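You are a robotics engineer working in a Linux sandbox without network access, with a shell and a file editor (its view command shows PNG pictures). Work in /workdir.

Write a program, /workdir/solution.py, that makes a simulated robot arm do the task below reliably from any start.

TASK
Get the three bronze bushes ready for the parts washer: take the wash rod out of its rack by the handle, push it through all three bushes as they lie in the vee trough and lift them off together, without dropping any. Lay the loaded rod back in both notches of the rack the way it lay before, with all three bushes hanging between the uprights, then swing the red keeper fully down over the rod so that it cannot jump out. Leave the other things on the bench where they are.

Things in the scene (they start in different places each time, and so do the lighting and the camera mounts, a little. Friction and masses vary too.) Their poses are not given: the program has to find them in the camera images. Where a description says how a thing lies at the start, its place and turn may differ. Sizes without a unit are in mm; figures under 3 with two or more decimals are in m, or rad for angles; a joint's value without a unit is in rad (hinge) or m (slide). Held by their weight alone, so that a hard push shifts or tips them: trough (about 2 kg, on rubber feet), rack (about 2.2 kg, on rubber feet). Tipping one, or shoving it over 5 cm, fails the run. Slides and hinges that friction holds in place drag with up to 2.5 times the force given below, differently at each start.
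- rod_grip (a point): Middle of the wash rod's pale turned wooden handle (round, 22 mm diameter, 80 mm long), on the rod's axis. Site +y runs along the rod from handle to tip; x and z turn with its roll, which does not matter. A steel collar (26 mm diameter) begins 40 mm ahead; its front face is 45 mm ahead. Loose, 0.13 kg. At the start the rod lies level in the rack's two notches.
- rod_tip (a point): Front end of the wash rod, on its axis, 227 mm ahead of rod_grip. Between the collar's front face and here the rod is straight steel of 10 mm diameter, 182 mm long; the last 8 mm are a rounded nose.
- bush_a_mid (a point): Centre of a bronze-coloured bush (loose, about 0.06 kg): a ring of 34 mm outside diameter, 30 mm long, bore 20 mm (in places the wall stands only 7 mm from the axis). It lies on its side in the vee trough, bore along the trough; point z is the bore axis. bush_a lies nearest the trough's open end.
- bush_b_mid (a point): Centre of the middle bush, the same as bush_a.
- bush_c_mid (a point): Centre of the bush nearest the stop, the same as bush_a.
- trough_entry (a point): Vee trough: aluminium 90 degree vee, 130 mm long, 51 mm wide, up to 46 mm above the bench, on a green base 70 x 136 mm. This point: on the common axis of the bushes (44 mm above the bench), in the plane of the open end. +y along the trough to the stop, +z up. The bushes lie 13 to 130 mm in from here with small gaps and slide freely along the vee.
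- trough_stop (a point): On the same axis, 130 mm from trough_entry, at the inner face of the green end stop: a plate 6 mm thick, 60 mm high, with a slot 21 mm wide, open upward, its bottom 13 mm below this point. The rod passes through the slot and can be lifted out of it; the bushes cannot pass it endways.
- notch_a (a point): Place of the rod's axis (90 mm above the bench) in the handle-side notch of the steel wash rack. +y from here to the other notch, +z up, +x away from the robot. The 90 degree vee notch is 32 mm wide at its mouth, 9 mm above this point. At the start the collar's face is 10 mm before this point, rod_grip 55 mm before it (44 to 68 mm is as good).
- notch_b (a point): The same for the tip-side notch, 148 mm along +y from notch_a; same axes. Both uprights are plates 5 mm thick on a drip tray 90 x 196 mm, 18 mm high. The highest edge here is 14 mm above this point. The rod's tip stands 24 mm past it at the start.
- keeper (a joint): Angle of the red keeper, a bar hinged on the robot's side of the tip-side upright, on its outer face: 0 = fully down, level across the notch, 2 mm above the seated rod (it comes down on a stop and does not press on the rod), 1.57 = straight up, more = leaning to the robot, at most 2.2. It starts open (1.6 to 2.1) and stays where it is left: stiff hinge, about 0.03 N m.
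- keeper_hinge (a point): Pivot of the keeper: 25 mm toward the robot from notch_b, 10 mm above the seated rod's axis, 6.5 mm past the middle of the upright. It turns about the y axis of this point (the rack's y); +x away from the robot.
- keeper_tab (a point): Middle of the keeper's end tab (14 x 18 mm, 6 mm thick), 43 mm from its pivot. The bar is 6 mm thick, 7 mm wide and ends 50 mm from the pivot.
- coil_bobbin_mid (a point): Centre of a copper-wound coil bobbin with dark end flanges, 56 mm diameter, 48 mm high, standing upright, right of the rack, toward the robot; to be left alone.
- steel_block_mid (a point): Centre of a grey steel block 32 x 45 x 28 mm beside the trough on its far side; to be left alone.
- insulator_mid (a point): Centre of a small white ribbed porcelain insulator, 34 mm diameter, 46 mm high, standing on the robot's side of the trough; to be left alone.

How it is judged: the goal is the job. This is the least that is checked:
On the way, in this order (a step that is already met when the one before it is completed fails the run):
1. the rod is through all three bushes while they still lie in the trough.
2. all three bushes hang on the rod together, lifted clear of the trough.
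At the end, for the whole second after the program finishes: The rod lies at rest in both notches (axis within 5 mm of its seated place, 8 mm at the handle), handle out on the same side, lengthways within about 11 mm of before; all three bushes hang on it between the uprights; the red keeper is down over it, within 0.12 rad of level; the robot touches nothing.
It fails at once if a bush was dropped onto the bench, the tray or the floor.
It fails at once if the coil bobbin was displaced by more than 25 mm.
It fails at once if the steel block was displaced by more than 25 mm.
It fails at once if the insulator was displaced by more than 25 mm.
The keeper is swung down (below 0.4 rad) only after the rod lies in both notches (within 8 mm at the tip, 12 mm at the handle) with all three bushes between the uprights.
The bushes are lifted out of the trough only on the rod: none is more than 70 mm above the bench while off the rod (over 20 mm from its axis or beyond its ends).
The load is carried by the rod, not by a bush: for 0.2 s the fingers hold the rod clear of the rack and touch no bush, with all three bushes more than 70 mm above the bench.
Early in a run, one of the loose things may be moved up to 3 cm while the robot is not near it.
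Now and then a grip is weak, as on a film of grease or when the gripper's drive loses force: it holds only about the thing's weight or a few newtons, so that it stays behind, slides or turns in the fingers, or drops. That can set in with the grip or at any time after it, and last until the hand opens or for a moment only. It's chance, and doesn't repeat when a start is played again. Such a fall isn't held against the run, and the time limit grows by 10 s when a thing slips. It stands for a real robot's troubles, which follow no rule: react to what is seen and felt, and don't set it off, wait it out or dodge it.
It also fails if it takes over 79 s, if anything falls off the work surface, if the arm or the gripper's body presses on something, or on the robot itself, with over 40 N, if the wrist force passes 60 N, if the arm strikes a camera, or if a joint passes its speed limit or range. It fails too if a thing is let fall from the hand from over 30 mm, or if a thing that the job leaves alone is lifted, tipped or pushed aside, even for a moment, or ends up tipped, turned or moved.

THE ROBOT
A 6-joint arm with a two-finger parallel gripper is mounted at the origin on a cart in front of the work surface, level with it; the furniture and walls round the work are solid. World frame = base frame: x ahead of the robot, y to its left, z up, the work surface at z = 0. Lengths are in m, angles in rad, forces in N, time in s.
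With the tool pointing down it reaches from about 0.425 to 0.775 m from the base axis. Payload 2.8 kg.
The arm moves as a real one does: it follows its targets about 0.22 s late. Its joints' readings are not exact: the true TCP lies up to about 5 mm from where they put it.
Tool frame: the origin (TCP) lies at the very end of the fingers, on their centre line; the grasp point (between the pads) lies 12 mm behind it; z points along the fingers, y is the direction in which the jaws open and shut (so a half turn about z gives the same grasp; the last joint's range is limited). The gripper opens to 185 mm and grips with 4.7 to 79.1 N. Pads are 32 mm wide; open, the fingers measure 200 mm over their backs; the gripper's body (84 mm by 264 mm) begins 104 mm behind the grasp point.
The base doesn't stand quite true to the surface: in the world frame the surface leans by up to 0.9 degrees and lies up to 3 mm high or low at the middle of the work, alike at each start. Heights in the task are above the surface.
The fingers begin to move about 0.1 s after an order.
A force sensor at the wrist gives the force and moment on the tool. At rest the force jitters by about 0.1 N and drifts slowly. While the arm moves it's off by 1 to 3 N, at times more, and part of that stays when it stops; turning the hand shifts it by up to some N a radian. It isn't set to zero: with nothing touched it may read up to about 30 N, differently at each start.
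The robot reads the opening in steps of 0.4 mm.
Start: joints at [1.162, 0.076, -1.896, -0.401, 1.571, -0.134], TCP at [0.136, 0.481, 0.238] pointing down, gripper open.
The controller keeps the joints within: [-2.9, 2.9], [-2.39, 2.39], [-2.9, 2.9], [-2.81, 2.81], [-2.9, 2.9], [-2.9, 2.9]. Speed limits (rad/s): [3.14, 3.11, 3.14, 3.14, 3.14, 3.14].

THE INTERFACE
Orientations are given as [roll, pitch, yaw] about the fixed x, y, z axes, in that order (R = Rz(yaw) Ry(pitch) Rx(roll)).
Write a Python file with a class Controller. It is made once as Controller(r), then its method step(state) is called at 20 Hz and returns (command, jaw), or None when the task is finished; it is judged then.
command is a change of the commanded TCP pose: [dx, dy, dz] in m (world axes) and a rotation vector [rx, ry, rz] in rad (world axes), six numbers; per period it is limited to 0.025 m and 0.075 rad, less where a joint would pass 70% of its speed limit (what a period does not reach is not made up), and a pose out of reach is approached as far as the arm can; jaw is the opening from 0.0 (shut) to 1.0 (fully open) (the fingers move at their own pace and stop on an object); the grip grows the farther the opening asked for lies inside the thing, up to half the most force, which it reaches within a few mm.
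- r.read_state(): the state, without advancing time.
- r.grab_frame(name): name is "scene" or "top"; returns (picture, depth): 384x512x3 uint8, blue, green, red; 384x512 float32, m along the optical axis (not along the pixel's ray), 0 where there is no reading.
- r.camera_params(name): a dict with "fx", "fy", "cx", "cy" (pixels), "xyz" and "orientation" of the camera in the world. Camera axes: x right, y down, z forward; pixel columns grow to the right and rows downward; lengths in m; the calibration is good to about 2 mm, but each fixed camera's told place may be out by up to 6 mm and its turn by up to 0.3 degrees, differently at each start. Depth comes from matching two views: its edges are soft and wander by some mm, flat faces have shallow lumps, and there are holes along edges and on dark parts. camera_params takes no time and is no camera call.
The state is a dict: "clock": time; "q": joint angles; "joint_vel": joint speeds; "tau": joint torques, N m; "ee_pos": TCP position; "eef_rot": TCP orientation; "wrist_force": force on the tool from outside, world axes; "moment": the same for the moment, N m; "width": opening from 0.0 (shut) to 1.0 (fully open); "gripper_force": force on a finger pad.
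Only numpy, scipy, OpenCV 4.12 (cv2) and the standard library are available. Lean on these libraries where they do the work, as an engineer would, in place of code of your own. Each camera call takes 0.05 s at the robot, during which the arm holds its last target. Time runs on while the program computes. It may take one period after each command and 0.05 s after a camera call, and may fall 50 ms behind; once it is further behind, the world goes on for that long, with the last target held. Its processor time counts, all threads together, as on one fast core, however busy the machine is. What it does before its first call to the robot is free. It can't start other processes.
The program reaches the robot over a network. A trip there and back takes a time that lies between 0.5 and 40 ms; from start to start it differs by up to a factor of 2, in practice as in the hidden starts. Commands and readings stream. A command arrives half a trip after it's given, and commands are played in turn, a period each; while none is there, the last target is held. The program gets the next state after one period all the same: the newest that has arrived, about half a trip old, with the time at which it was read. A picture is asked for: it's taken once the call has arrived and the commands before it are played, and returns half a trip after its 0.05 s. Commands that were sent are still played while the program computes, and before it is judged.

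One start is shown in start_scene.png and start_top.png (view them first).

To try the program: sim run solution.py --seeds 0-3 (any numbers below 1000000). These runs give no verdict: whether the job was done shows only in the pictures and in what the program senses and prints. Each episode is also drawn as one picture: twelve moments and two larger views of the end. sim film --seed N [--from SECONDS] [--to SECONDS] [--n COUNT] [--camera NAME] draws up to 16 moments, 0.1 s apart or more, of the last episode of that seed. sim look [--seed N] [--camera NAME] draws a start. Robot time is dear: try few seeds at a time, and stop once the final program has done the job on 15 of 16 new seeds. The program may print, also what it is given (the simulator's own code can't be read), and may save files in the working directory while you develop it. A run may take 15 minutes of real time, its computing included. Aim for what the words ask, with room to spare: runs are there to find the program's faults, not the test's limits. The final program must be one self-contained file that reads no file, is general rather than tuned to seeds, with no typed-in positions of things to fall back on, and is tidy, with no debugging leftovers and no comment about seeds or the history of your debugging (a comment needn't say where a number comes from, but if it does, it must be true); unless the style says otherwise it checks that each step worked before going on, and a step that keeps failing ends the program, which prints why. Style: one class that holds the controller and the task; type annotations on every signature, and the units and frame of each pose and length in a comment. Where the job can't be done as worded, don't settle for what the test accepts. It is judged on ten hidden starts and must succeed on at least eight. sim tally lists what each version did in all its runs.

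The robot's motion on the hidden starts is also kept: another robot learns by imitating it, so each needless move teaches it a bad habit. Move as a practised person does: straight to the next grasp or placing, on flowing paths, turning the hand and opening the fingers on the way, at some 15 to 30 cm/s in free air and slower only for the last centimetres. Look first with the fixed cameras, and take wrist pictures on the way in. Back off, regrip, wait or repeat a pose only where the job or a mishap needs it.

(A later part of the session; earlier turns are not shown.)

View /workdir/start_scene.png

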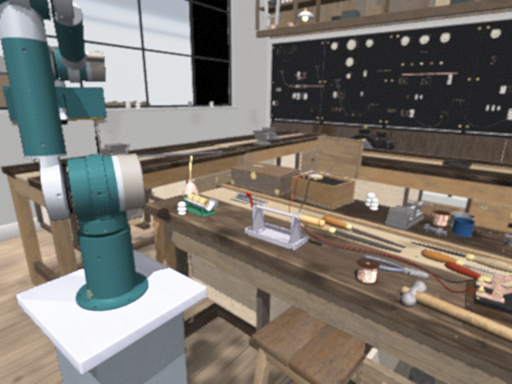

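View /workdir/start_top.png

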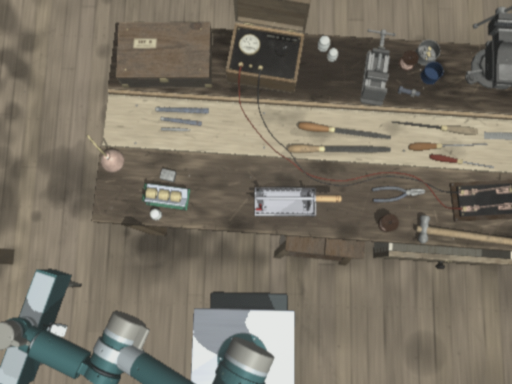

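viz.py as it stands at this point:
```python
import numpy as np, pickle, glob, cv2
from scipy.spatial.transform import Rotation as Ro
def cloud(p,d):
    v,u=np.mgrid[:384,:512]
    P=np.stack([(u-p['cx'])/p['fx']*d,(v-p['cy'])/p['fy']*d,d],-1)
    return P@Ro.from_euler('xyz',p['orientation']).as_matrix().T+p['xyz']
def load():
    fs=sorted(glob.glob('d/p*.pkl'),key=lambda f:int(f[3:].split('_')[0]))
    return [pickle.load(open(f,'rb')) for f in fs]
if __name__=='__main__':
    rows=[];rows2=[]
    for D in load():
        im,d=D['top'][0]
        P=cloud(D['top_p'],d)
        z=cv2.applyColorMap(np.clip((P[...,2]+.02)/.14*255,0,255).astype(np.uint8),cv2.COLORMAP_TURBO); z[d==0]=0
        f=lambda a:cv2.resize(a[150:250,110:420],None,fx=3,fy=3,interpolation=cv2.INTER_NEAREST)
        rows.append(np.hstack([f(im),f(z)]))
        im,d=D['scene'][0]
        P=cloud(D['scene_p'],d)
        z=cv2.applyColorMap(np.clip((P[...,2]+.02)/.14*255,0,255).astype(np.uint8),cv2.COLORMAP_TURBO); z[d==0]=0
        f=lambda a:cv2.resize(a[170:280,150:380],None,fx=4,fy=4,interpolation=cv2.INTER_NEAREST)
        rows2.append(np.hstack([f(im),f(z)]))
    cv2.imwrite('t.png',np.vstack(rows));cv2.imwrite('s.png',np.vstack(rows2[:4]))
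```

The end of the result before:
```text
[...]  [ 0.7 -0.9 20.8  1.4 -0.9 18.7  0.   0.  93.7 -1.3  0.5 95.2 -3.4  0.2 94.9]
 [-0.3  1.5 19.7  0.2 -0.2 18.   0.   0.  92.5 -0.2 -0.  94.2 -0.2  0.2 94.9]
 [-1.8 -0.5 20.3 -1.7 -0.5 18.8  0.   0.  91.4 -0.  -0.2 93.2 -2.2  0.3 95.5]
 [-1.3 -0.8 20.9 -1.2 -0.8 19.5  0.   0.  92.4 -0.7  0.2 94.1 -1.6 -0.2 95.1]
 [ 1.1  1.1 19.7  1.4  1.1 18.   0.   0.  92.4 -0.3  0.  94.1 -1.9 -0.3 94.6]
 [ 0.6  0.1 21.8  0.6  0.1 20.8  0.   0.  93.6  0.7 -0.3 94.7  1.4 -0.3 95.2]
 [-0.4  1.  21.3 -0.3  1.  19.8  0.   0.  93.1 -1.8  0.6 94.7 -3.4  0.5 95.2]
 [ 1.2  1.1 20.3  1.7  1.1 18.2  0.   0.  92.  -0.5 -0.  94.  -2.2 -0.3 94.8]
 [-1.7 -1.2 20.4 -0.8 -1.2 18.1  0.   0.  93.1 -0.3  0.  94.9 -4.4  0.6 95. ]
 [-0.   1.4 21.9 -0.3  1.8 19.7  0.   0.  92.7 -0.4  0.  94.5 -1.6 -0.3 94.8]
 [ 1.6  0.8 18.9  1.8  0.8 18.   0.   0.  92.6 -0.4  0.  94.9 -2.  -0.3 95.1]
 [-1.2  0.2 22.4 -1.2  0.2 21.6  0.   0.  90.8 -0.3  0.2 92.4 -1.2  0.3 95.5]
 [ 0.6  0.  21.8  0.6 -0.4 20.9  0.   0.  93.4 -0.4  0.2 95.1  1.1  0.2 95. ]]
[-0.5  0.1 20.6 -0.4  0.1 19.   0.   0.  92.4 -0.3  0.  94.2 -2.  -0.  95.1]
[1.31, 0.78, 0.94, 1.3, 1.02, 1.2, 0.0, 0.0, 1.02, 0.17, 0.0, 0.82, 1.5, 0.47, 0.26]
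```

```bash
cd /workdir; cat > solution.py <<'E'
"""Thread three bushes onto the wash rod, rack the loaded rod and close the keeper.

Lengths are in m, angles in rad, forces in N, moments in N m, times in s.

Frames:
  world   the robot's base frame as the top camera sees it. All poses are in it unless a comment
          says otherwise; adding Controller.shift to a position gives the arm's own coordinates.
  tool    origin at the finger ends, x along the held rod, y along the jaws, z along the fingers.
  rack    origin at notch_a, y toward notch_b, z up from the bench, x away from the robot.
  trough  origin at trough_entry, y toward the stop, z up from the bench.
  rod     origin at the rod's tip, y from handle to tip, z up.
"""
from typing import Any, Callable, Generator, Optional, TypeVar

import cv2
import numpy as np
from scipy.interpolate import BSpline
from scipy.ndimage import gaussian_filter1d
from scipy.spatial.transform import Rotation

T = TypeVar("T")
Array = np.ndarray
Pose = np.ndarray                        # 4 x 4 homogeneous transform, m
View = dict[str, Any]                    # a picture, its depth, its camera and the tool's pose
Waypoint = tuple[Pose, float, float]     # tool pose (world), finger opening (m), top speed (m/s)
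Steps = Generator[None, None, T]         # yields once per control period

UP = np.array([0.0, 0.0, 1.0])
PERIOD = 0.05                # s

# The rod, m along its axis behind the tip.
COLLAR, HANDLE_MID, HANDLE_END = 0.182, 0.227, 0.267
GRASP = 0.213                # middle of the pads: near the load, yet clear of the collar
NOSE = 0.005                 # centre of the rounded nose

# The rack, m.
SEAT_HEIGHT = 0.090          # seated rod's axis above the bench
SPAN = 0.148                 # notch_a to notch_b
SEATED_TIP = 0.172           # the seated rod's tip along the rack's y
HINGE = np.array([-0.025, SPAN + 0.0065, 0.010])    # keeper's pivot, rack frame
KEEPER_LENGTH, KEEPER_TAB = 0.050, 0.043            # from the pivot

# The trough, m.
BORE_HEIGHT = 0.044          # bushes' axis above the bench
TROUGH_LENGTH = 0.130
THREADED_TIP = 0.170         # tip along the trough's y that leaves the bushes between the uprights

# The hand, m in the tool frame.
STROKE = 0.185               # widest opening
GRASP_DEPTH = 0.012          # rod's axis behind the finger ends
FINGER = 0.0075              # thickness of a finger
LID_HEIGHT = 0.228           # white top face of the gripper's body, behind the finger ends
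LID_HALF = (0.0245, 0.128)   # its half sizes along x and y
OPEN, GRIP = 0.056, 0.010    # openings asked for round the handle and to grip it
SENSOR_HEIGHT = 0.235        # force sensor above the held rod

# Motion.
FAST, CARRY, SLOW, THREAD, TOUCH = 0.28, 0.22, 0.07, 0.045, 0.015    # m/s
ACCELERATION = 0.6           # m/s^2
TURN_RADIUS = 0.25           # m of path that one rad of turning counts for
ROD_MOMENT, LOAD_MOMENT = 0.11, 0.35    # N m of the bare and the loaded rod about the grasp


class Controller:
    """Finds the rack and the trough with the fixed cameras and does the job step by step."""

    def __init__(self, r: Any) -> None:
        self.robot = r
        self.state: dict[str, Any] = r.read_state()
        self.history: list[dict[str, Any]] = [self.state]    # the last few states
        self.shift = np.zeros(3)             # world to arm coordinates, m
        self.applied_shift = np.zeros(3)     # the part of it blended into the commands so far, m
        self.target = self._tool_pose(self.state)    # commanded tool pose, world
        self.sent = self.target.copy()       # commanded tool pose, arm coordinates
        self.velocity = np.zeros(3)          # of the target, world, m/s
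        self.opening = STROKE                # commanded, m
        self.gains: dict[str, Array] = {}    # white balance of each camera
        self.bench = np.zeros(3)             # world z of the bench = bench @ (x, y, 1), m
        self.rack = np.eye(4)                # world
        self.trough = np.eye(4)              # world
        self.first_face = 0.0                # bush_a's near face along the trough's y, m
        self.keeper_angle = 2.2              # rad
        self.hold = np.eye(4)                # pose of the rod in the tool frame
        self.empty_moment = np.zeros(3)      # wrist moment of the empty hand, world, N m
        self.task = self._job()

    def step(self, state: dict[str, Any]) -> Optional[tuple[Array, float]]:
        """Advance the job by one period; give the pose change (world; m, rad) and the jaw."""
        self.state = state
        self.history = self.history[-11:] + [state]
        try:
            next(self.task)
        except StopIteration:
            return None
        except RuntimeError as reason:
            print(f"Stopped: {reason}")
            return None
        self.applied_shift += 0.3 * (self.shift - self.applied_shift)
        goal = self._moved(self.target, self.applied_shift)
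        turn = Rotation.from_matrix(goal[:3, :3] @ self.sent[:3, :3].T).as_rotvec()
        command = np.r_[goal[:3, 3] - self.sent[:3, 3], turn]
        self.sent = goal
        return command, self.opening / STROKE

    # ------------------------------------------------------------------ the job

    def _job(self) -> Steps[None]:
        rod = self._survey()
        yield from self._approach(rod)
        empty = yield from self._grip()
        yield from self._carry_to_trough(empty)
        yield from self._thread()
        yield from self._carry_to_rack()
        yield from self._seat_rod()
        yield from self._close_keeper()

    def _approach(self, rod: Pose) -> Steps[None]:
        """Swing from the start to the handle, aligning the hand with the camera on the way."""
        self.hold = self._nominal_hold()
        grasp = self._tool_for(rod)
        start, end = self.target[:3, 3], grasp[:3, 3]
        bearing = [np.arctan2(p[1], p[0]) for p in (start, end)]
        radius = [np.hypot(p[0], p[1]) for p in (start, end)]
        cruise = self.rack[2, 3] + 0.095
        route = []
        for share in (0.25, 0.5, 0.75):
            angle, reach = (a + share * (b - a) for a, b in (bearing, radius))
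            pose = self._between(self.target, grasp, min(1.0, 1.3 * share))
            pose[:3, 3] = (reach * np.cos(angle), reach * np.sin(angle),
                           max(cruise, start[2] + 1.3 * share * (cruise - start[2])))
            route.append((pose, STROKE + min(1.0, 1.3 * share) * (OPEN - STROKE), FAST))
        route += [(self._moved(grasp, UP * (cruise - end[2])), OPEN, FAST),
                  (self._moved(grasp, UP * 0.03), OPEN, 0.12), (grasp, OPEN, SLOW)]
        yield from self._move(route, until=lambda: self._distance(grasp) < 0.085, hold_on=True)
        self._align_hand(self._look("top"))
        yield from self._move(route[-2:])

    def _grip(self) -> Steps[dict[str, View]]:
        """Close on the handle, looking at the trough meanwhile; give the pictures taken."""
        yield from self._wait(0.15)
        yield from self._set_opening(0.034)
        self.empty_moment = self._mean("moment", 2)
        views = {name: self._look(name) for name in ("top", "scene")}
        yield from self._set_opening(GRIP, 0.06)
        self._find_trough(views["top"])
        yield from self._wait(0.5, until=lambda: self.state["gripper_force"] > 30)
        return views

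    def _carry_to_trough(self, empty: dict[str, View]) -> Steps[None]:
        """Bring the level rod in front of the trough and measure how it lies in the hand."""
        for lift in np.arange(0.0, 0.15, 0.01):
            sight = self._tool_for(self._moved(self.trough, self.trough[:3, :3] @ [0, -0.015 - 0.15 * lift, lift]))
            column = np.array([self._moved(sight, UP * z) for z in np.arange(0, 0.13, 0.02)])
            if self._clearance(column).min() > 0.012:
                break
        yield from self._move(self._route(sight, loaded=False))
        yield from self._wait(0.3)
        views = {name: self._look(name) for name in ("top", "scene")}
        self._find_trough(views["top"])
        self._sight_rod(views, empty)

    def _thread(self) -> Steps[None]:
        route = self._plan_threading()
        yield from self._move(route)

    def _carry_to_rack(self) -> Steps[None]:
        above = self._moved(self._tool_for(self._seated_rod()), UP * 0.001)
        yield from self._move(self._route(above, loaded=True))

    def _seat_rod(self) -> Steps[None]:
        yield from self._wait(0.3)
        yield from self._set_opening(0.045)
        yield from self._wait(0.1)

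    def _close_keeper(self) -> Steps[None]:
        """Sweep the keeper over with the shut fingers and press it onto its stop."""
        def hand(x: float, y: float, z: float) -> Pose:
            """Tool pose (world), square to the rack, at an offset from the hinge (rack axes, m)."""
            pose = self._tool_for(self._seated_rod(), self._nominal_hold())
            pose[:3, 3] = self._place(self.rack, HINGE + [x, y, z])
            return pose

        def pushing(angle: float) -> Pose:
            """The fingers' leading edge on the tab of a keeper that stands at the angle."""
            cos, sin = np.cos(angle), np.sin(angle)
            return hand(KEEPER_TAB * cos - 0.003 * sin - FINGER, beside, KEEPER_TAB * sin + 0.003 * cos)

        beside = 0.015     # m along the rack's y: on the tab, off the upright
        behind = KEEPER_LENGTH * np.cos(self.keeper_angle) - 0.003 - FINGER - 0.014
        route = [(self._moved(self.target, UP * 0.045), self.opening, 0.2),
                 (hand(0.6 * behind, -0.13, 0.045), 0.02, FAST),
                 (hand(behind, -0.05, 0.036), 0.0, FAST),
                 (hand(behind, beside, 0.032), 0.0, 0.12),
                 (hand(behind + 0.008, beside, 0.032), 0.0, 0.1)]
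        route += [(pushing(angle), 0.0, 0.09) for angle in (1.5, 1.2, 0.9, 0.6, 0.35)]
        route += [(pushing(0.16), 0.0, 0.03)]
        yield from self._move(route, hold_on=True, until=lambda: self._distance(route[-1][0]) < 0.003)
        free = self._mean("wrist_force", 4)[2]
        yield from self._move([(self._moved(pushing(0.0), -UP * 0.006), 0.0, TOUCH)],
                              until=lambda: self.state["wrist_force"][2] - free > 4.0)
        self.target = self._tool_pose(self.state)
        yield from self._move([(self._moved(self.target, UP * 0.07), 0.0, 0.2)])
        yield from self._wait(0.3)

    # ------------------------------------------------------------------ planning

    def _plan_threading(self) -> list[Waypoint]:
        """Push the nose along the bushes' axis, tilting the rod only as far as the rack demands.

        The handle swings up, or up and aside by at most as much, so that the bushes already on
        the rod can follow it out of the vee.
        """
        start = self.first_face - 0.014
        tips = np.linspace(start, THREADED_TIP, 20)
        tilts = np.radians(np.arange(0.0, 36.0, 1.5))
        best: Optional[tuple[float, float, list[float]]] = None
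        for lean in np.radians([0, 20, -20, 40, -40]):
            grid = self._threading_poses(*np.meshgrid(tips, tilts, indexing="ij"), lean)
            blocked = self._clearance(grid.reshape(-1, 4, 4)).reshape(grid.shape[:2]) < 0.007
            blocked = np.maximum.accumulate(blocked[::-1])[::-1]     # here or farther in
            if blocked[0].all():
                continue
            level, profile = int(blocked[0].argmin()), []
            for row in np.vstack([blocked[:1], blocked[:-1]]):
                for _ in range(4):
                    if level and not row[level - 1]:
                        level -= 1
                profile.append(tilts[level])
            if best is None or sum(profile) < best[0]:
                best = (sum(profile), lean, profile)
            if not any(profile):
                break
        if best is None:
            raise RuntimeError("the rack leaves no way into the trough")
        _, lean, profile = best
        self.plan = best
        poses = self._threading_poses(np.r_[tips, THREADED_TIP], np.r_[profile, 0.0], lean)
        route = [(pose, GRIP, THREAD if tip < 0.11 else SLOW)
                 for pose, tip in zip(poses, np.r_[tips, THREADED_TIP])]
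        drop = (self.target @ self.hold)[2, 3] - self.trough[2, 3]
        if drop > 0.02:
            route.insert(0, (self._moved(poses[0], UP * 0.3 * drop), GRIP, 0.15))
        return route

    def _threading_poses(self, tip: Array, tilt: Array, lean: float) -> Array:
        """Tool poses (world) for tips along the trough's y (m) and tilts of the rod (rad).

        lean is the direction (rad from straight up, toward +x) in which the handle is swung.
        """
        along = np.stack([-np.sin(tilt) * np.sin(lean), np.cos(tilt), -np.sin(tilt) * np.cos(lean)], -1)
        pivot = np.minimum(tip - NOSE, TROUGH_LENGTH + 0.003)
        origin = pivot[..., None] * [0, 1, 0] + (tip - pivot)[..., None] * along + UP * 0.0007
        return self._tool_for(self.trough @ self._frame(origin, along))

    def _route(self, goal: Pose, loaded: bool) -> list[Waypoint]:
        """The lowest arch from the present target to a tool pose (world) that clears the rack."""
        start = self.target
        speed = CARRY if loaded else FAST
        seat = self._tool_for(self._seated_rod())[:3, 3]
        aside = self.rack[:3, 0] * 0.012     # m, away from the open keeper
        for height in self.rack[2, 3] + np.arange(0.04, 0.16, 0.015):
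            for lead in (0.3, 0.15, 0.0):
                route = [(self._moved(start, UP * 0.012), GRIP, SLOW), (self._moved(start, UP * 0.045), GRIP, 0.18)]
                for share in ((lead, 0.85) if loaded else (0.15, 1 - lead)):
                    pose = self._between(start, goal, share)
                    pose[2, 3] = max(height, goal[2, 3], start[2, 3] + 0.045)
                    route.append((self._moved(pose, aside * (0 < share < 1)), GRIP, speed))
                if goal[2, 3] < height - 0.02:
                    drop = 0.048 if loaded else 0.02
                    route.append((self._moved(goal, UP * drop), GRIP, 0.15))
                if loaded:
                    route.append((self._moved(goal, UP * 0.015), GRIP, SLOW))
                route.append((goal, GRIP, 0.03 if loaded else 0.1))
                poses = self._spline(route, 60)[0]
                poses = poses[np.linalg.norm(poses[:, :2, 3] - seat[:2], axis=1) > 0.006]
                if self._clearance(poses, loaded).min() > 0.010:
                    return route
        raise RuntimeError("no clear way over the rack")

    def _clearance(self, tools: Array, loaded: bool = False) -> Array:
        """Least distance (m) from hand and rod to the uprights and keeper, per tool pose (world)."""
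        top = KEEPER_LENGTH * np.array([np.cos(self.keeper_angle), 0, np.sin(self.keeper_angle)])
        points = [(x * (0.022 - 0.07 * z), y, z) for x in (-1, -0.5, 0, 0.5, 1)
                  for y, heights in ((0.0, (0.014,)), (SPAN + 0.0025, np.arange(0.014, -0.06, -0.018)))
                  for z in heights]
        points += [HINGE + share * top + [x, y, 0] for share, y in ((0, 0), (0.5, 0), (1, 0), (1, 0.014))
                   for x in (-0.004, 0.004)]
        world = self._place(self.rack, np.array(points)).astype(np.float32)

        def seen_from(frames: Array) -> Array:
            frames = frames.astype(np.float32)
            return np.moveaxis((world - frames[:, None, :3, 3]) @ frames[:, :3, :3], -1, 0)

        def outside(value: Array, low: float, high: float) -> Array:
            return np.maximum(np.maximum(low - value, value - high), 0) ** 2

        x, y, z = seen_from(tools)
        gaps = [outside(x, -0.016, 0.016) + outside(y, -0.019, 0.019) + outside(z, -0.116, 0.0),
                outside(x, -0.060, 0.030) + outside(y, -0.132, 0.132) + outside(z, -0.24, -0.116)]
        x, y, z = seen_from(tools @ self.hold)
        radial = np.hypot(x, z)
        parts = [(COLLAR, 0.0, 0.005), (HANDLE_END, COLLAR, 0.013)] + [(0.16, 0.035, 0.021)] * loaded
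        gaps += [outside(y, -rear, -front) + outside(radial, 0.0, radius) for rear, front, radius in parts]
        return np.sqrt(np.min(gaps, axis=(0, 2)))

    # ------------------------------------------------------------------ motion

    def _spline(self, route: list[Waypoint], count: int) -> tuple[Array, Array, Array, Array]:
        """Round a route off from the present target: tool poses, openings, speeds, path lengths."""
        route = [(self.target, self.opening, route[0][2])] + route
        origin = Rotation.from_matrix(self.target[:3, :3])
        turns = (Rotation.from_matrix([pose[:3, :3] for pose, _, _ in route]) * origin.inv()).as_rotvec()
        control = np.c_[[pose[:3, 3] for pose, _, _ in route], turns * TURN_RADIUS,
                        [point[1:] for point in route]]
        degree = min(2, len(route) - 1)
        knots = np.r_[[0.0] * degree, np.linspace(0, 1, len(route) - degree + 1), [1.0] * degree]
        path = BSpline(knots, control, degree)(np.linspace(0, 1, count))
        poses = np.tile(np.eye(4), (count, 1, 1))
        poses[:, :3, 3] = path[:, :3]
        poses[:, :3, :3] = (Rotation.from_rotvec(path[:, 3:6] / TURN_RADIUS) * origin).as_matrix()
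        lengths = np.linalg.norm(np.diff(path[:, :6], axis=0), axis=1) + 1e-9
        return poses, path[:, 6], path[:, 7], lengths

    def _move(self, route: list[Waypoint], until: Optional[Callable[[], bool]] = None,
              hold_on: bool = False) -> Steps[bool]:
        """Follow a route smoothly; tell whether `until` cut it short."""
        poses, openings, speeds, lengths = self._spline(route, 40 * len(route))
        heading = np.diff(poses[:, :3, 3], axis=0) / lengths[:, None]
        bend = np.linalg.norm(np.diff(heading, axis=0), axis=1) / lengths[1:]
        speeds[1:-1] = np.minimum(speeds[1:-1], np.sqrt(2 * ACCELERATION / (bend + 1e-6)))
        speeds[0], speeds[-1] = max(0.0, self.velocity @ heading[0]), 0.0
        for i in range(len(lengths)):
            speeds[i + 1] = min(speeds[i + 1], np.sqrt(speeds[i] ** 2 + 2 * ACCELERATION * lengths[i]))
        for i in reversed(range(len(lengths))):
            speeds[i] = min(speeds[i], np.sqrt(speeds[i + 1] ** 2 + 2 * ACCELERATION * lengths[i]))
        times = np.r_[0.0, np.cumsum(2 * lengths / (speeds[1:] + speeds[:-1]))]
        for time in np.arange(PERIOD, times[-1] + PERIOD, PERIOD):
            index = np.interp(time, times, np.arange(len(times)))
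            i = min(int(index), len(lengths) - 1)
            pose = self._between(poses[i], poses[i + 1], index - i)
            self.velocity = (pose[:3, 3] - self.target[:3, 3]) / PERIOD
            self.target, self.opening = pose, float(np.interp(time, times, openings))
            yield
            if until is not None and until():
                self.velocity = self.velocity * hold_on
                return True
        self.velocity = np.zeros(3)
        return False

    def _wait(self, seconds: float, until: Optional[Callable[[], bool]] = None) -> Steps[None]:
        for _ in range(round(seconds / PERIOD)):
            if until is not None and until():
                return
            yield

    def _set_opening(self, opening: float, speed: float = 0.12) -> Steps[None]:
        """Move the fingers to an opening (m) at a speed (m/s)."""
        count = int(np.ceil(abs(opening - self.opening) / (speed * PERIOD)))
        for self.opening in np.linspace(self.opening, opening, count + 1)[1:]:
            yield

    def _mean(self, key: str, count: int) -> Array:
        """Mean of a reading over the last states."""
        return np.mean([state[key] for state in self.history[-count:]], axis=0)

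    def _distance(self, pose: Pose) -> float:
        """From the target to a tool pose (world), m."""
        return float(np.linalg.norm(pose[:3, 3] - self.target[:3, 3]))

    # ------------------------------------------------------------------ finding things

    def _survey(self) -> Pose:
        """Find the bench, the rack and the trough; give the rod's pose (world)."""
        top, scene = self._look("top"), self._look("scene")
        planes = [self._fit_bench(view) for view in (top, scene)]
        self.bench = self.seen_bench = planes[0]
        handle = self._blob(top, SEAT_HEIGHT, 0.080)
        if handle is None:
            raise RuntimeError("the rod's handle is not to be seen")
        slope = np.array([0.5 * planes[0][0], 0.5 * (planes[0][1] + planes[1][1])])
        self.bench = np.r_[slope, planes[0][2] + (planes[0][:2] - slope) @ handle[:2, 3]]
        red = self._red(top, handle)
        if not len(red):
            raise RuntimeError("the keeper is not to be seen")
        along = handle[:3, 1] * np.sign(handle[:3, 1] @ (red.mean(0) - handle[:3, 3]))
        self.rack = self._on_bench(handle[:3, 3] + along * (HANDLE_MID - SEATED_TIP), along, SEAT_HEIGHT)
        return self._find_rack(top)

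    def _find_rack(self, top: View) -> Pose:
        """Refine the rack's pose on its tray and the handle; give the rod's pose (world)."""
        rim = 0.015 - SEAT_HEIGHT            # the tray's edge along the rack's z, m
        blue, _, red = top["colour"]
        for reach in (0.012, 0.004):
            a, b, _ = self._band(top, blue, *self._place(self.rack, [[0, -0.015, rim], [0, SPAN + 0.015, rim]]),
                                 self.rack[:3, 0], 0.046, reach, reach)
            self.rack = self._on_bench((a + b) / 2 - self._unit(b - a) * SPAN / 2, b - a, SEAT_HEIGHT)
        a, b, _ = self._band(top, blue, *self._place(self.rack, [[-0.04, SPAN / 2, rim], [0.04, SPAN / 2, rim]]),
                             self.rack[:3, 1], 0.099, 0.015, 0.0)
        self.rack = self._on_bench((a + b) / 2 - self.rack[:3, 1] * SPAN / 2, self.rack[:3, 1], SEAT_HEIGHT)
        middle = SEATED_TIP - HANDLE_MID
        a, b, _ = self._band(top, red - blue, *self._place(self.rack, [[0, middle - 0.03, 0], [0, middle + 0.03, 0]]),
                             self.rack[:3, 0], 0.0103, 0.005, 0.0)
        aside = self._local(self.rack, (a + b) / 2)[0]
        self.rack = self._moved(self.rack, self.rack[:3, 0] * aside / 2)
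        a, b, _ = self._band(top, red - blue, *self._place(self.rack, [[-0.005, middle, 0], [0.005, middle, 0]]),
                             self.rack[:3, 1], 0.040, 0.02, 0.0)
        self.dbg_rack = (aside, self._local(self.rack, (a + b) / 2)[1] - middle)
        tab = self._local(self.rack, self._red(top, self.rack))
        if len(tab):
            lean = (tab[:, 0].min() + 0.002 - HINGE[0]) / KEEPER_LENGTH
            self.keeper_angle = float(np.clip(np.arccos(np.clip(lean, -1, 1)), 1.6, 2.2))
        return self._moved(self._seated_rod(), self.rack[:3, 1] * self.dbg_rack[1])

    def _find_trough(self, top: View) -> None:
        """Locate the trough on the edges of the bushes and of the vee."""
        bushes = self._blob(top, BORE_HEIGHT, 0.100)
        if bushes is None:
            raise RuntimeError("the bushes are not to be seen in the trough")
        along = bushes[:3, 1] * np.sign(bushes[:3, 1] @ self.rack[:3, 1])
        pose = self._on_bench(bushes[:3, 3] - along * 0.077, along, BORE_HEIGHT)
        blue, green, red = top["colour"]
        bronze = (red + green) / 2 - blue
        for reach in (0.008, 0.003):
            ends = self._place(pose, [[0, 0.010, 0], [0, 0.125, 0]])
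            a, b = np.mean([self._band(top, channel, *ends, pose[:3, 0], half, reach, reach)[:2]
                            for channel, half in ((bronze, 0.0157), (red, 0.0277))], axis=0)
            pose = self._on_bench(a - self._unit(b - a) * 0.010, b - a, BORE_HEIGHT)
        centres = [np.mean(self._band(top, red, *self._place(pose, [[x - 0.002, 0.065, 0], [x + 0.002, 0.065, 0]]),
                                      pose[:3, 1], 0.065, 0.018, 0.0)[:2], axis=0) for x in (-0.022, 0.022)]
        self.trough = self._moved(pose, pose[:3, 1] * (self._local(pose, np.mean(centres, 0))[1] - 0.065))
        self.first_face = float(self._bronze_along(top, self.trough, 0.0, TROUGH_LENGTH)[0])

    def _bronze_along(self, view: View, frame: Pose, start: float, end: float) -> Array:
        """The whole mm along a frame's y axis, from start to end, that look bronze (in m)."""
        y = np.arange(start, end, 0.001)
        points = self._place(frame, np.stack(np.broadcast_arrays([[-0.005], [0.0], [0.005]], y, 0.012), -1))
        blue, green, red = (self._sample(view, channel, points).mean(0) for channel in view["colour"])
        return y[(red + green) / 2 - blue > 0.14 * red]

    def _align_hand(self, top: View) -> None:
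        """Set the shift from where the camera sees the top face of the gripper's body."""
        lid = top["tool"] @ self._moved(np.eye(4), -UP * LID_HEIGHT)
        outward = np.sign(lid[:3, 1] @ lid[:3, 3])
        grid = np.stack(np.broadcast_arrays(np.linspace(-0.008, 0.008, 7)[:, None],
                                            outward * np.linspace(0.075, 0.110, 15), 0.0), -1)
        pixels = np.rint(self._project(top, self._place(lid, grid))).astype(int).reshape(-1, 2)
        cloud = self._cloud(top)[pixels[:, 1], pixels[:, 0]]
        lid = self._moved(lid, UP * np.nanmedian(self._local(lid, cloud)[:, 2]) * -1)
        white = top["colour"][2]
        a, b, _ = self._band(top, white, *self._place(lid, [[0, outward * 0.07, 0], [0, outward * 0.11, 0]]),
                             lid[:3, 0], LID_HALF[0], 0.016, 0.0)
        lid = self._moved(lid, lid[:3, 0] * self._local(lid, (a + b) / 2)[0])
        a, b, _ = self._band(top, white, *self._place(lid, [[-0.018, 0, 0], [0.018, 0, 0]]),
                             lid[:3, 1], LID_HALF[1], 0.018, 0.0)
        error = (a + b) / 2 - self._place(top["tool"], -UP * LID_HEIGHT)
        self.dbg_hand = error
        if np.linalg.norm(error) < 0.022:
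            self.shift = self.shift - error

    def _sight_rod(self, views: dict[str, View], empty: dict[str, View]) -> None:
        """Measure the pose of the bare rod in the hand."""
        top = views["top"]
        rod = top["tool"] @ self.hold
        steel = {name: self._steel(views[name]) - self._steel(empty[name]) for name in views}
        a, b, strength = self._band(top, steel["top"], *self._place(rod, [[0, -0.135, 0], [0, -0.010, 0]]),
                                    rod[:3, 0], 0.005, 0.008, 0.005)
        self.dbg_rod = (self._local(rod, a)[0], self._local(rod, b)[0], strength)
        along = self._unit(b - a)
        self.hold = np.linalg.inv(top["tool"]) @ self._frame(b + 0.010 * along, along)

    def _fit_bench(self, view: View) -> Array:
        """The plane z = c @ (x, y, 1) (world, m) of the bench within the arm's reach."""
        points = self._cloud(view)[::2, ::2].reshape(-1, 3)
        x, y, z = points.T
        points = points[(x > 0.45) & (x < 0.63) & (abs(y) < 0.42) & (abs(z) < 0.025)]
        design, kept = np.c_[points[:, :2], np.ones(len(points))], np.ones(len(points), bool)
        for _ in range(4):
            plane = np.linalg.lstsq(design[kept], points[kept, 2], rcond=None)[0]
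            residual = points[:, 2] - design @ plane
            kept = abs(residual) < 2.2 * residual[kept].std()
        return plane

    def _blob(self, top: View, height: float, length: float) -> Optional[Pose]:
        """The largest yellowish thing whose axis lies at a height (m) above the bench.

        Gives its pose (world) with y along it, either way round; length (m) is about its own.
        """
        cloud = self._cloud(top)
        above = cloud[..., 2] - self._bench_z(cloud)
        blue, green, red = top["colour"]
        mask = ((abs(above - height - 0.01) < 0.022) & (np.hypot(cloud[..., 0], cloud[..., 1]) < 0.8)
                & (red - blue > 0.2 * red) & (green - blue > 0.13 * red) & (red > 120))
        mask = cv2.morphologyEx(mask.astype(np.uint8), cv2.MORPH_CLOSE, np.ones((3, 7), np.uint8))
        _, labels, stats, _ = cv2.connectedComponentsWithStats(mask)
        for label in 1 + np.argsort(-stats[1:, cv2.CC_STAT_AREA])[:3]:
            rows, columns = np.nonzero(labels == label)
            points = self._at_height(top, np.c_[columns, rows], height)
            centre = points.mean(0)
            along = np.linalg.svd(points - centre, full_matrices=False)[2][0]
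            if abs(np.ptp(points @ along) - length) < 0.3 * length:
                return self._on_bench(centre, along, height)
        return None

    def _red(self, top: View, near: Pose) -> Array:
        """Points (world) of the open keeper within 0.25 m of a pose, taken at its end's height."""
        blue, green, red = top["colour"]
        cloud = self._cloud(top)
        rows, columns = np.nonzero((red > 1.9 * green) & (red > 1.9 * blue) & (red > 100)
                                   & ~(cloud[..., 2] - self._bench_z(cloud) < 0.04))
        points = self._at_height(top, np.c_[columns, rows], SEAT_HEIGHT + HINGE[2] + 0.047)
        return points[np.linalg.norm(points - near[:3, 3], axis=1) < 0.25]

    # ------------------------------------------------------------------ pictures

    def _look(self, name: str) -> View:
        """Take a picture, with its colours scaled to those of the bare bench in the first one."""
        picture, depth = self.robot.grab_frame(name)
        before, after = self.state, self.robot.read_state()
        self.state = after
        camera = self.robot.camera_params(name)
        share = 1 - 0.05 / max(after["clock"] - before["clock"], 0.05)
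        view = {"depth": depth, "centre": np.array([camera["cx"], camera["cy"]]),
                "focal": np.array([camera["fx"], camera["fy"]]),
                "camera": self._pose(camera["xyz"], camera["orientation"]),
                "tool": self._between(self._tool_pose(before), self._tool_pose(after), share)}
        if name not in self.gains:
            x, y, z = np.moveaxis(self._cloud(view), -1, 0)
            bare = (x > 0.45) & (x < 0.63) & (abs(y) < 0.42) & (abs(z) < 0.015)
            self.gains[name] = (np.array([76, 88, 100]) / np.median(picture[bare], axis=0)).astype(np.float32)
        view["colour"] = cv2.split(picture * self.gains[name])
        return view

    @staticmethod
    def _steel(view: View) -> Array:
        """A channel in which bare steel is bright, and wood is dark in light and shadow alike."""
        return view["colour"][0] - 0.72 * view["colour"][2]

    def _cloud(self, view: View) -> Array:
        """The point (world) of each pixel; NaN where there is no depth."""
        if "cloud" not in view:
            depth = np.where(view["depth"] > 0, view["depth"], np.nan)
            rows, columns = np.indices(depth.shape, dtype=np.float32)
            (cx, cy), (fx, fy) = view["centre"].tolist(), view["focal"].tolist()
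            points = cv2.merge([(columns - cx) / fx * depth, (rows - cy) / fy * depth, depth])
            view["cloud"] = cv2.transform(points, view["camera"][:3])
        return view["cloud"]

    def _project(self, view: View, points: Array) -> Array:
        """Pixels (column, row) of points (world)."""
        seen = self._local(view["camera"], points)
        return view["centre"] + view["focal"] * seen[..., :2] / seen[..., 2:]

    def _at_height(self, view: View, pixels: Array, height: float) -> Array:
        """Points (world) at a height (m) above the bench that pixels (column, row) show."""
        eye = view["camera"][:3, 3]
        rays = np.c_[(pixels - view["centre"]) / view["focal"], np.ones(len(pixels))] @ view["camera"][:3, :3].T
        scale = (self._bench_z(eye) + height - eye[2]) / (rays[:, 2] - rays[:, :2] @ self.bench[:2])
        return eye + rays * scale[:, None]

    def _sample(self, view: View, channel: Array, points: Array) -> Array:
        """A picture channel's values at a two-dimensional grid of points (world)."""
        return cv2.remap(channel, self._project(view, points).astype(np.float32), None, cv2.INTER_CUBIC)

    def _band(self, view: View, channel: Array, a: Array, b: Array, across: Array,
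              half: float, reach: float, swing: float) -> tuple[Array, Array, float]:
        """Centre the line from a to b (world) on a bright band, to a fraction of a pixel.

        The band is 2 * half wide. The line may move by reach along the unit vector across and
        each end by swing more (all m). Gives the new ends and the edges' contrast per mm.
        """
        pitch = 0.0005
        t = np.linspace(-0.5, 0.5, int(np.linalg.norm(b - a) / 0.003) + 2)
        edge, search, skew = (round(length / pitch) for length in (half, reach, swing))
        size = edge + search + 8
        u = np.arange(-size - skew, size + skew + 1) * pitch
        strip = self._sample(view, channel, (a + b) / 2 + t[:, None, None] * (b - a) + u[:, None] * across)
        gradient = gaussian_filter1d(strip, 1.5, axis=1, order=1) * 2
        swings = np.arange(-skew, skew + 0.1, 0.5)
        columns = np.rint(2 * swings[:, None] * t).astype(int)[..., None] + skew + np.arange(2 * size + 1)
        profiles = gradient[np.arange(len(t))[:, None], columns].mean(1)
        centres = size + np.arange(-search, search + 1)
        scores = profiles[:, centres - edge] - profiles[:, centres + edge]
        row, column = np.unravel_index(scores.argmax(), scores.shape)
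        offsets, contrasts = [], []
        for side in (-1, 1):
            near = centres[column] + side * edge + np.arange(-7, 8)
            slope = -side * profiles[row, near]
            weights = np.maximum(slope - 0.75 * slope.max(), 0) + 1e-9
            offsets.append(near @ weights / weights.sum() - side * edge - size)
            contrasts.append(slope.max())
        clear = np.array(contrasts) >= 0.35 * max(contrasts)
        offset = np.mean(np.array(offsets)[clear]) if clear.any() else 0.0
        self.dbg_band = (np.array(offsets) * pitch, contrasts)
        return (a + (offset - swings[row]) * pitch * across, b + (offset + swings[row]) * pitch * across,
                float(np.mean(contrasts)))

    # ------------------------------------------------------------------ geometry

    def _tool_pose(self, state: dict[str, Any]) -> Pose:
        """The tool's pose (world) in a state."""
        return self._pose(state["ee_pos"] - self.shift, state["eef_rot"])

    def _tool_for(self, rod: Array, hold: Optional[Pose] = None) -> Array:
        """Tool poses (world) that put the held rod at the given poses (world)."""
        return rod @ np.linalg.inv(self.hold if hold is None else hold)

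    def _nominal_hold(self) -> Pose:
        """Pose of the rod in the tool frame after a square grasp."""
        return self._frame(np.array([GRASP, 0.0, -GRASP_DEPTH]), np.array([1.0, 0.0, 0.0]), -UP)

    def _seated_rod(self) -> Pose:
        """Pose (world) of the rod in both notches."""
        return self._moved(self.rack, self.rack[:3, 1] * SEATED_TIP)

    def _bench_z(self, points: Array) -> Array:
        """World z (m) of the bench under points (world)."""
        return points[..., 0] * self.bench[0] + points[..., 1] * self.bench[1] + self.bench[2]

    def _on_bench(self, point: Array, along: Array, height: float) -> Pose:
        """Frame (world) at a height (m) above the bench under a point, y parallel to the bench."""
        return self._frame(np.r_[point[:2], self._bench_z(point) + height],
                           np.r_[along[:2], along[:2] @ self.bench[:2]])

    def _frame(self, origin: Array, along: Array, up: Array = UP) -> Array:
        """Poses at the origins (m) with y along the given directions and z as near up as can be."""
        y = self._unit(along)
        x = self._unit(np.cross(y, up))
        pose = np.zeros(y.shape[:-1] + (4, 4))
        pose[..., :3, :] = np.stack([x, y, np.cross(x, y), origin], -1)
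        pose[..., 3, 3] = 1.0
        return pose

    @staticmethod
    def _pose(position: Array, angles: Array) -> Pose:
        """Pose from a position (m) and roll, pitch, yaw (rad)."""
        return np.block([[Rotation.from_euler("xyz", angles).as_matrix(), np.c_[position]], [np.eye(4)[3]]])

    @staticmethod
    def _between(a: Pose, b: Pose, share: float) -> Pose:
        """The pose a share of the way from a to b."""
        pose = a + share * (b - a)
        turn = Rotation.from_matrix(b[:3, :3] @ a[:3, :3].T).as_rotvec()
        pose[:3, :3] = Rotation.from_rotvec(share * turn).as_matrix() @ a[:3, :3]
        return pose

    @staticmethod
    def _moved(pose: Pose, offset: Array) -> Pose:
        """A pose moved by an offset (m) given in its parent frame."""
        moved = pose.copy()
        moved[:3, 3] += offset
        return moved

    @staticmethod
    def _place(frame: Pose, points: Any) -> Array:
        """Points (m) from a frame into its parent frame."""
        return np.asarray(points) @ frame[:3, :3].T + frame[:3, 3]

    @staticmethod
    def _local(frame: Pose, points: Array) -> Array:
        """Points (m) from a frame's parent frame into it."""
        return (points - frame[:3, 3]) @ frame[:3, :3]

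    @staticmethod
    def _unit(vectors: Array) -> Array:
        return vectors / np.linalg.norm(vectors, axis=-1, keepdims=True)
E
cat > off.py <<'E'
from viz import *
import time,solution as S
np.set_printoptions(precision=1,suppress=True,linewidth=200)
class Fake:
    def __init__(s,D):s.D=D
    def read_state(s):return s.D['st']
    def grab_frame(s,c):return s.D[c][0]
    def camera_params(s,c):return s.D[c+'_p']
if __name__=='__main__':
  for D in load():
    c=S.Controller(Fake(D));t=time.process_time();rod=c._survey();t1=time.process_time();c._find_trough(c._look('top'));t2=time.process_time()
    print(c.rack[:3,3]*1e3,c.trough[:3,3]*1e3,round(c.first_face*1e3),np.array(c.dbg_rack)*1e3,round(c.keeper_angle,2),c.bench*1e3)
    c.hold=c._nominal_hold();c.target=c._tool_for(rod);c._plan_threading();t3=time.process_time()
    print('  ',np.degrees(c.plan[1]),np.degrees(c.plan[2]),np.diff([t,t1,t2,t3])*1e3)
  M=pickle.load(open('d/m_27369.pkl','rb'))
  for f in('d/m_27369.pkl','d/m_27349.pkl'):
    M=pickle.load(open(f,'rb'))
    def D(n):
        s=M['sh'][n];return dict(st=s['st'],top=[s['top']],scene=[s['scene']],top_p=M['cp']['top'],scene_p=M['cp']['scene'])
    r=Fake(D('start'));c=S.Controller(r);rod=c._survey()
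    for n in('above','down','grip','lift','over'):
        r.D=D(n);c.state=r.D['st'];c.shift*=0;c._align_hand(c._look('top'));print(n,c.dbg_hand*1e3,c.dbg_band[0]*1e3,np.array(c.dbg_band[1]))
E
OMP_NUM_THREADS=1 OPENBLAS_NUM_THREADS=1 python3 off.py
```

```text
[ 473.6 -170.1   87.7] [541.8 198.   40.9] 17 [-1.4 -0.6] 1.62 [ 1.2 -2.3 -3.3]
   40.0 [6.  6.  4.5 3.  3.  3.  3.  3.  0.  0.  0.  0.  0.  0.  0.  0.  0.  0.  0.  0. ] [103.   27.1   8.8]
[ 529.2 -227.7   92.7] [501.1 228.   42.5] 14 [-1.4 -0.4] 1.65 [-2.2 -9.4  1.7]
   0.0 [0. 0. 0. 0. 0. 0. 0. 0. 0. 0. 0. 0. 0. 0. 0. 0. 0. 0. 0. 0.] [69.  30.5  3.8]
[ 534.  -307.5   92.8] [559.7 270.2  44.9] 13 [-0.2 -1. ] 1.96 [-0.3 -3.3  2. ]
   0.0 [0. 0. 0. 0. 0. 0. 0. 0. 0. 0. 0. 0. 0. 0. 0. 0. 0. 0. 0. 0.] [74.8 29.6  3.8]
[ 487.6 -345.2   96. ] [508.3 172.5  46.8] 14 [-1.2 -0.6] 1.79 [-3.8 -6.   5.8]
   0.0 [0. 0. 0. 0. 0. 0. 0. 0. 0. 0. 0. 0. 0. 0. 0. 0. 0. 0. 0. 0.] [69.2 30.3  3.4]
[ 510.5 -198.2   87.7] [505.6 159.5  39.2] 15 [-1.8  0.1] 1.86 [-6.3 -7.  -0.5]
   -40.0 [10.5 10.5 10.5 10.5  9.   9.   6.   3.   3.   3.   3.   1.5  0.   0.   0.   0.   0.   0.   0.   0. ] [68.5 31.9 12. ]
[ 508.6 -253.7   83.1] [501.6 211.8  34.3] 14 [-1.1  0.1] 1.92 [-3.2 -6.1 -6.8]
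   0.0 [0. 0. 0. 0. 0. 0. 0. 0. 0. 0. 0. 0. 0. 0. 0. 0. 0. 0. 0. 0.] [70.7 33.2  3.6]
above [ 3.1 -1.5  0.4] [4.3 1.7] [22.1 19.2]
down [ 2.6 -1.4 -0.5] [3.7 1.3] [21.2 17.6]
grip [ 2.5 -1.2  0.9] [3.8 1. ] [21.4 17.8]
lift [ 3.5 -1.7 -1. ] [4.6 2.1] [21.9 19.2]
over [ 3.4 -1.9 -1.6] [7.5 3.7] [ 0.  19.9]
above [-5.7  7.  -0. ] [-3.8 -7.4] [24.4 19.2]
down [-5.7  7.2 -1.2] [-3.8 -7.3] [20.4 18.8]
grip [-5.8  7.3 -0.9] [-3.8 -7.5] [20.5 18.5]
lift [-5.1  6.7 -1.1] [-3.2 -6.9] [23.7 18.6]
over [-3.6  4.8 -0.2] [-1.4 -4. ] [12.7 21. ]
```

```bash
cd /workdir; sed -i 's/LID_HALF = (0.0245, 0.128)/LID_HALF = (0.0245, 0.1266)/; s/rim = 0.015 - SEAT/rim = 0.009 - SEAT/' solution.py
cat > tail.py <<'E'

import pickle as _pk, time as _tm, os as _os, inspect as _ins
np.set_printoptions(precision=1,suppress=True,linewidth=200)
_Base=Controller
class Controller(_Base):
    def __init__(s,r):
        s.L=[];s.V=[];s.ph='';s.slow=[];super().__init__(r)
    def _look(s,name):
        b=s.state;v=super()._look(name);v['t']=(b['clock'],s.state['clock']);v['name']=name;v['ph']=s.ph;v['shift']=s.shift.copy();v['hold']=s.hold.copy();s.V.append(v);return v
    def step(s,st):
        g=s.task;names=[]
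        while g is not None and getattr(g,'gi_frame',None):names.append(g.gi_code.co_name);g=g.gi_yieldfrom
        s.ph='/'.join(n.strip('_') for n in names[1:])
        s.L.append(dict(st,ph=s.ph,sent=s.sent.copy(),op=s.opening,shift=s.shift.copy(),hold=s.hold.copy(),m0=s.empty_moment))
        t=_tm.process_time()
        try:o=super().step(st)
        except Exception:
            import traceback;print(traceback.format_exc());o=None
        t=_tm.process_time()-t
        if t>.06:s.slow.append((s.ph,round(t,2)))
        if o is None:
            for k in('dbg_hand','dbg_rack','dbg_rod'):
                if hasattr(s,k):print(k,np.array(getattr(s,k))*1e3,end=' ')
            if hasattr(s,'plan'):print('lean',np.degrees(s.plan[1]),'tilt',np.degrees(s.plan[2])[::2],'gap',(s.trough[1,3]-s.rack[1,3]-SPAN).round(3),end=' ')
            print(s.slow)
            for v in s.V:v.pop('cloud',None)
            k=len(_os.listdir('/workdir/r'));f='/workdir/r/%03d_%d.pkl'%(k,_os.getpid()%100);print(f)
            _pk.dump(dict(L=s.L,V=s.V,**{k:getattr(s,k) for k in('rack','trough','bench','hold','shift','first_face','keeper_angle')}),open(f,'wb'))
        return o
E
cat > lg.py <<'E'
import pickle,sys,numpy as np,glob
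import matplotlib
E
python3 -c "import matplotlib" ; mkdir -p r; cat solution.py tail.py > dev.py; sim run dev.py --seeds 1-2
```

```text
seed 1: ran (23.19 s, 0.06 s of it while the program computed)
  peaks (forces smoothed over 0.04 s; joint_speed as a share of its limit): {'wrist_N': 24.18, 'joint_speed': 0.23}
  printed:
    dbg_hand [-4.9  6.6  0.9] dbg_rack [-1.2 -0.6] dbg_rod [   0.1   -0.4 6860.7] lean 0.0 tilt [0. 0. 0. 0. 0. 0. 0. 0. 0. 0.] gap 0.43 [('', 0.16), ('carry_to_trough/wait', 0.08)]
    /workdir/r/000_90.pkl
seed 2: ran (23.0 s)
  peaks (forces smoothed over 0.04 s; joint_speed as a share of its limit): {'wrist_N': 21.87, 'joint_speed': 0.28}
  printed:
    dbg_hand [3.8 1.5 4.9] dbg_rack [-2.2  0. ] dbg_rod [   1.1    0.6 6932.6] lean 0.0 tilt [0. 0. 0. 0. 0. 0. 0. 0. 0. 0.] gap 0.37 [('', 0.15), ('carry_to_trough/wait', 0.09)]
    /workdir/r/001_92.pkl
seed 1 drawn, picture: /workdir/pics/film_10_1.png
seed 2 drawn, picture: /workdir/pics/film_10_2.png
2 run
Traceback (most recent call last):
  File "<string>", line 1, in <module>
    import matplotlib
ModuleNotFoundError: No module named 'matplotlib'
```

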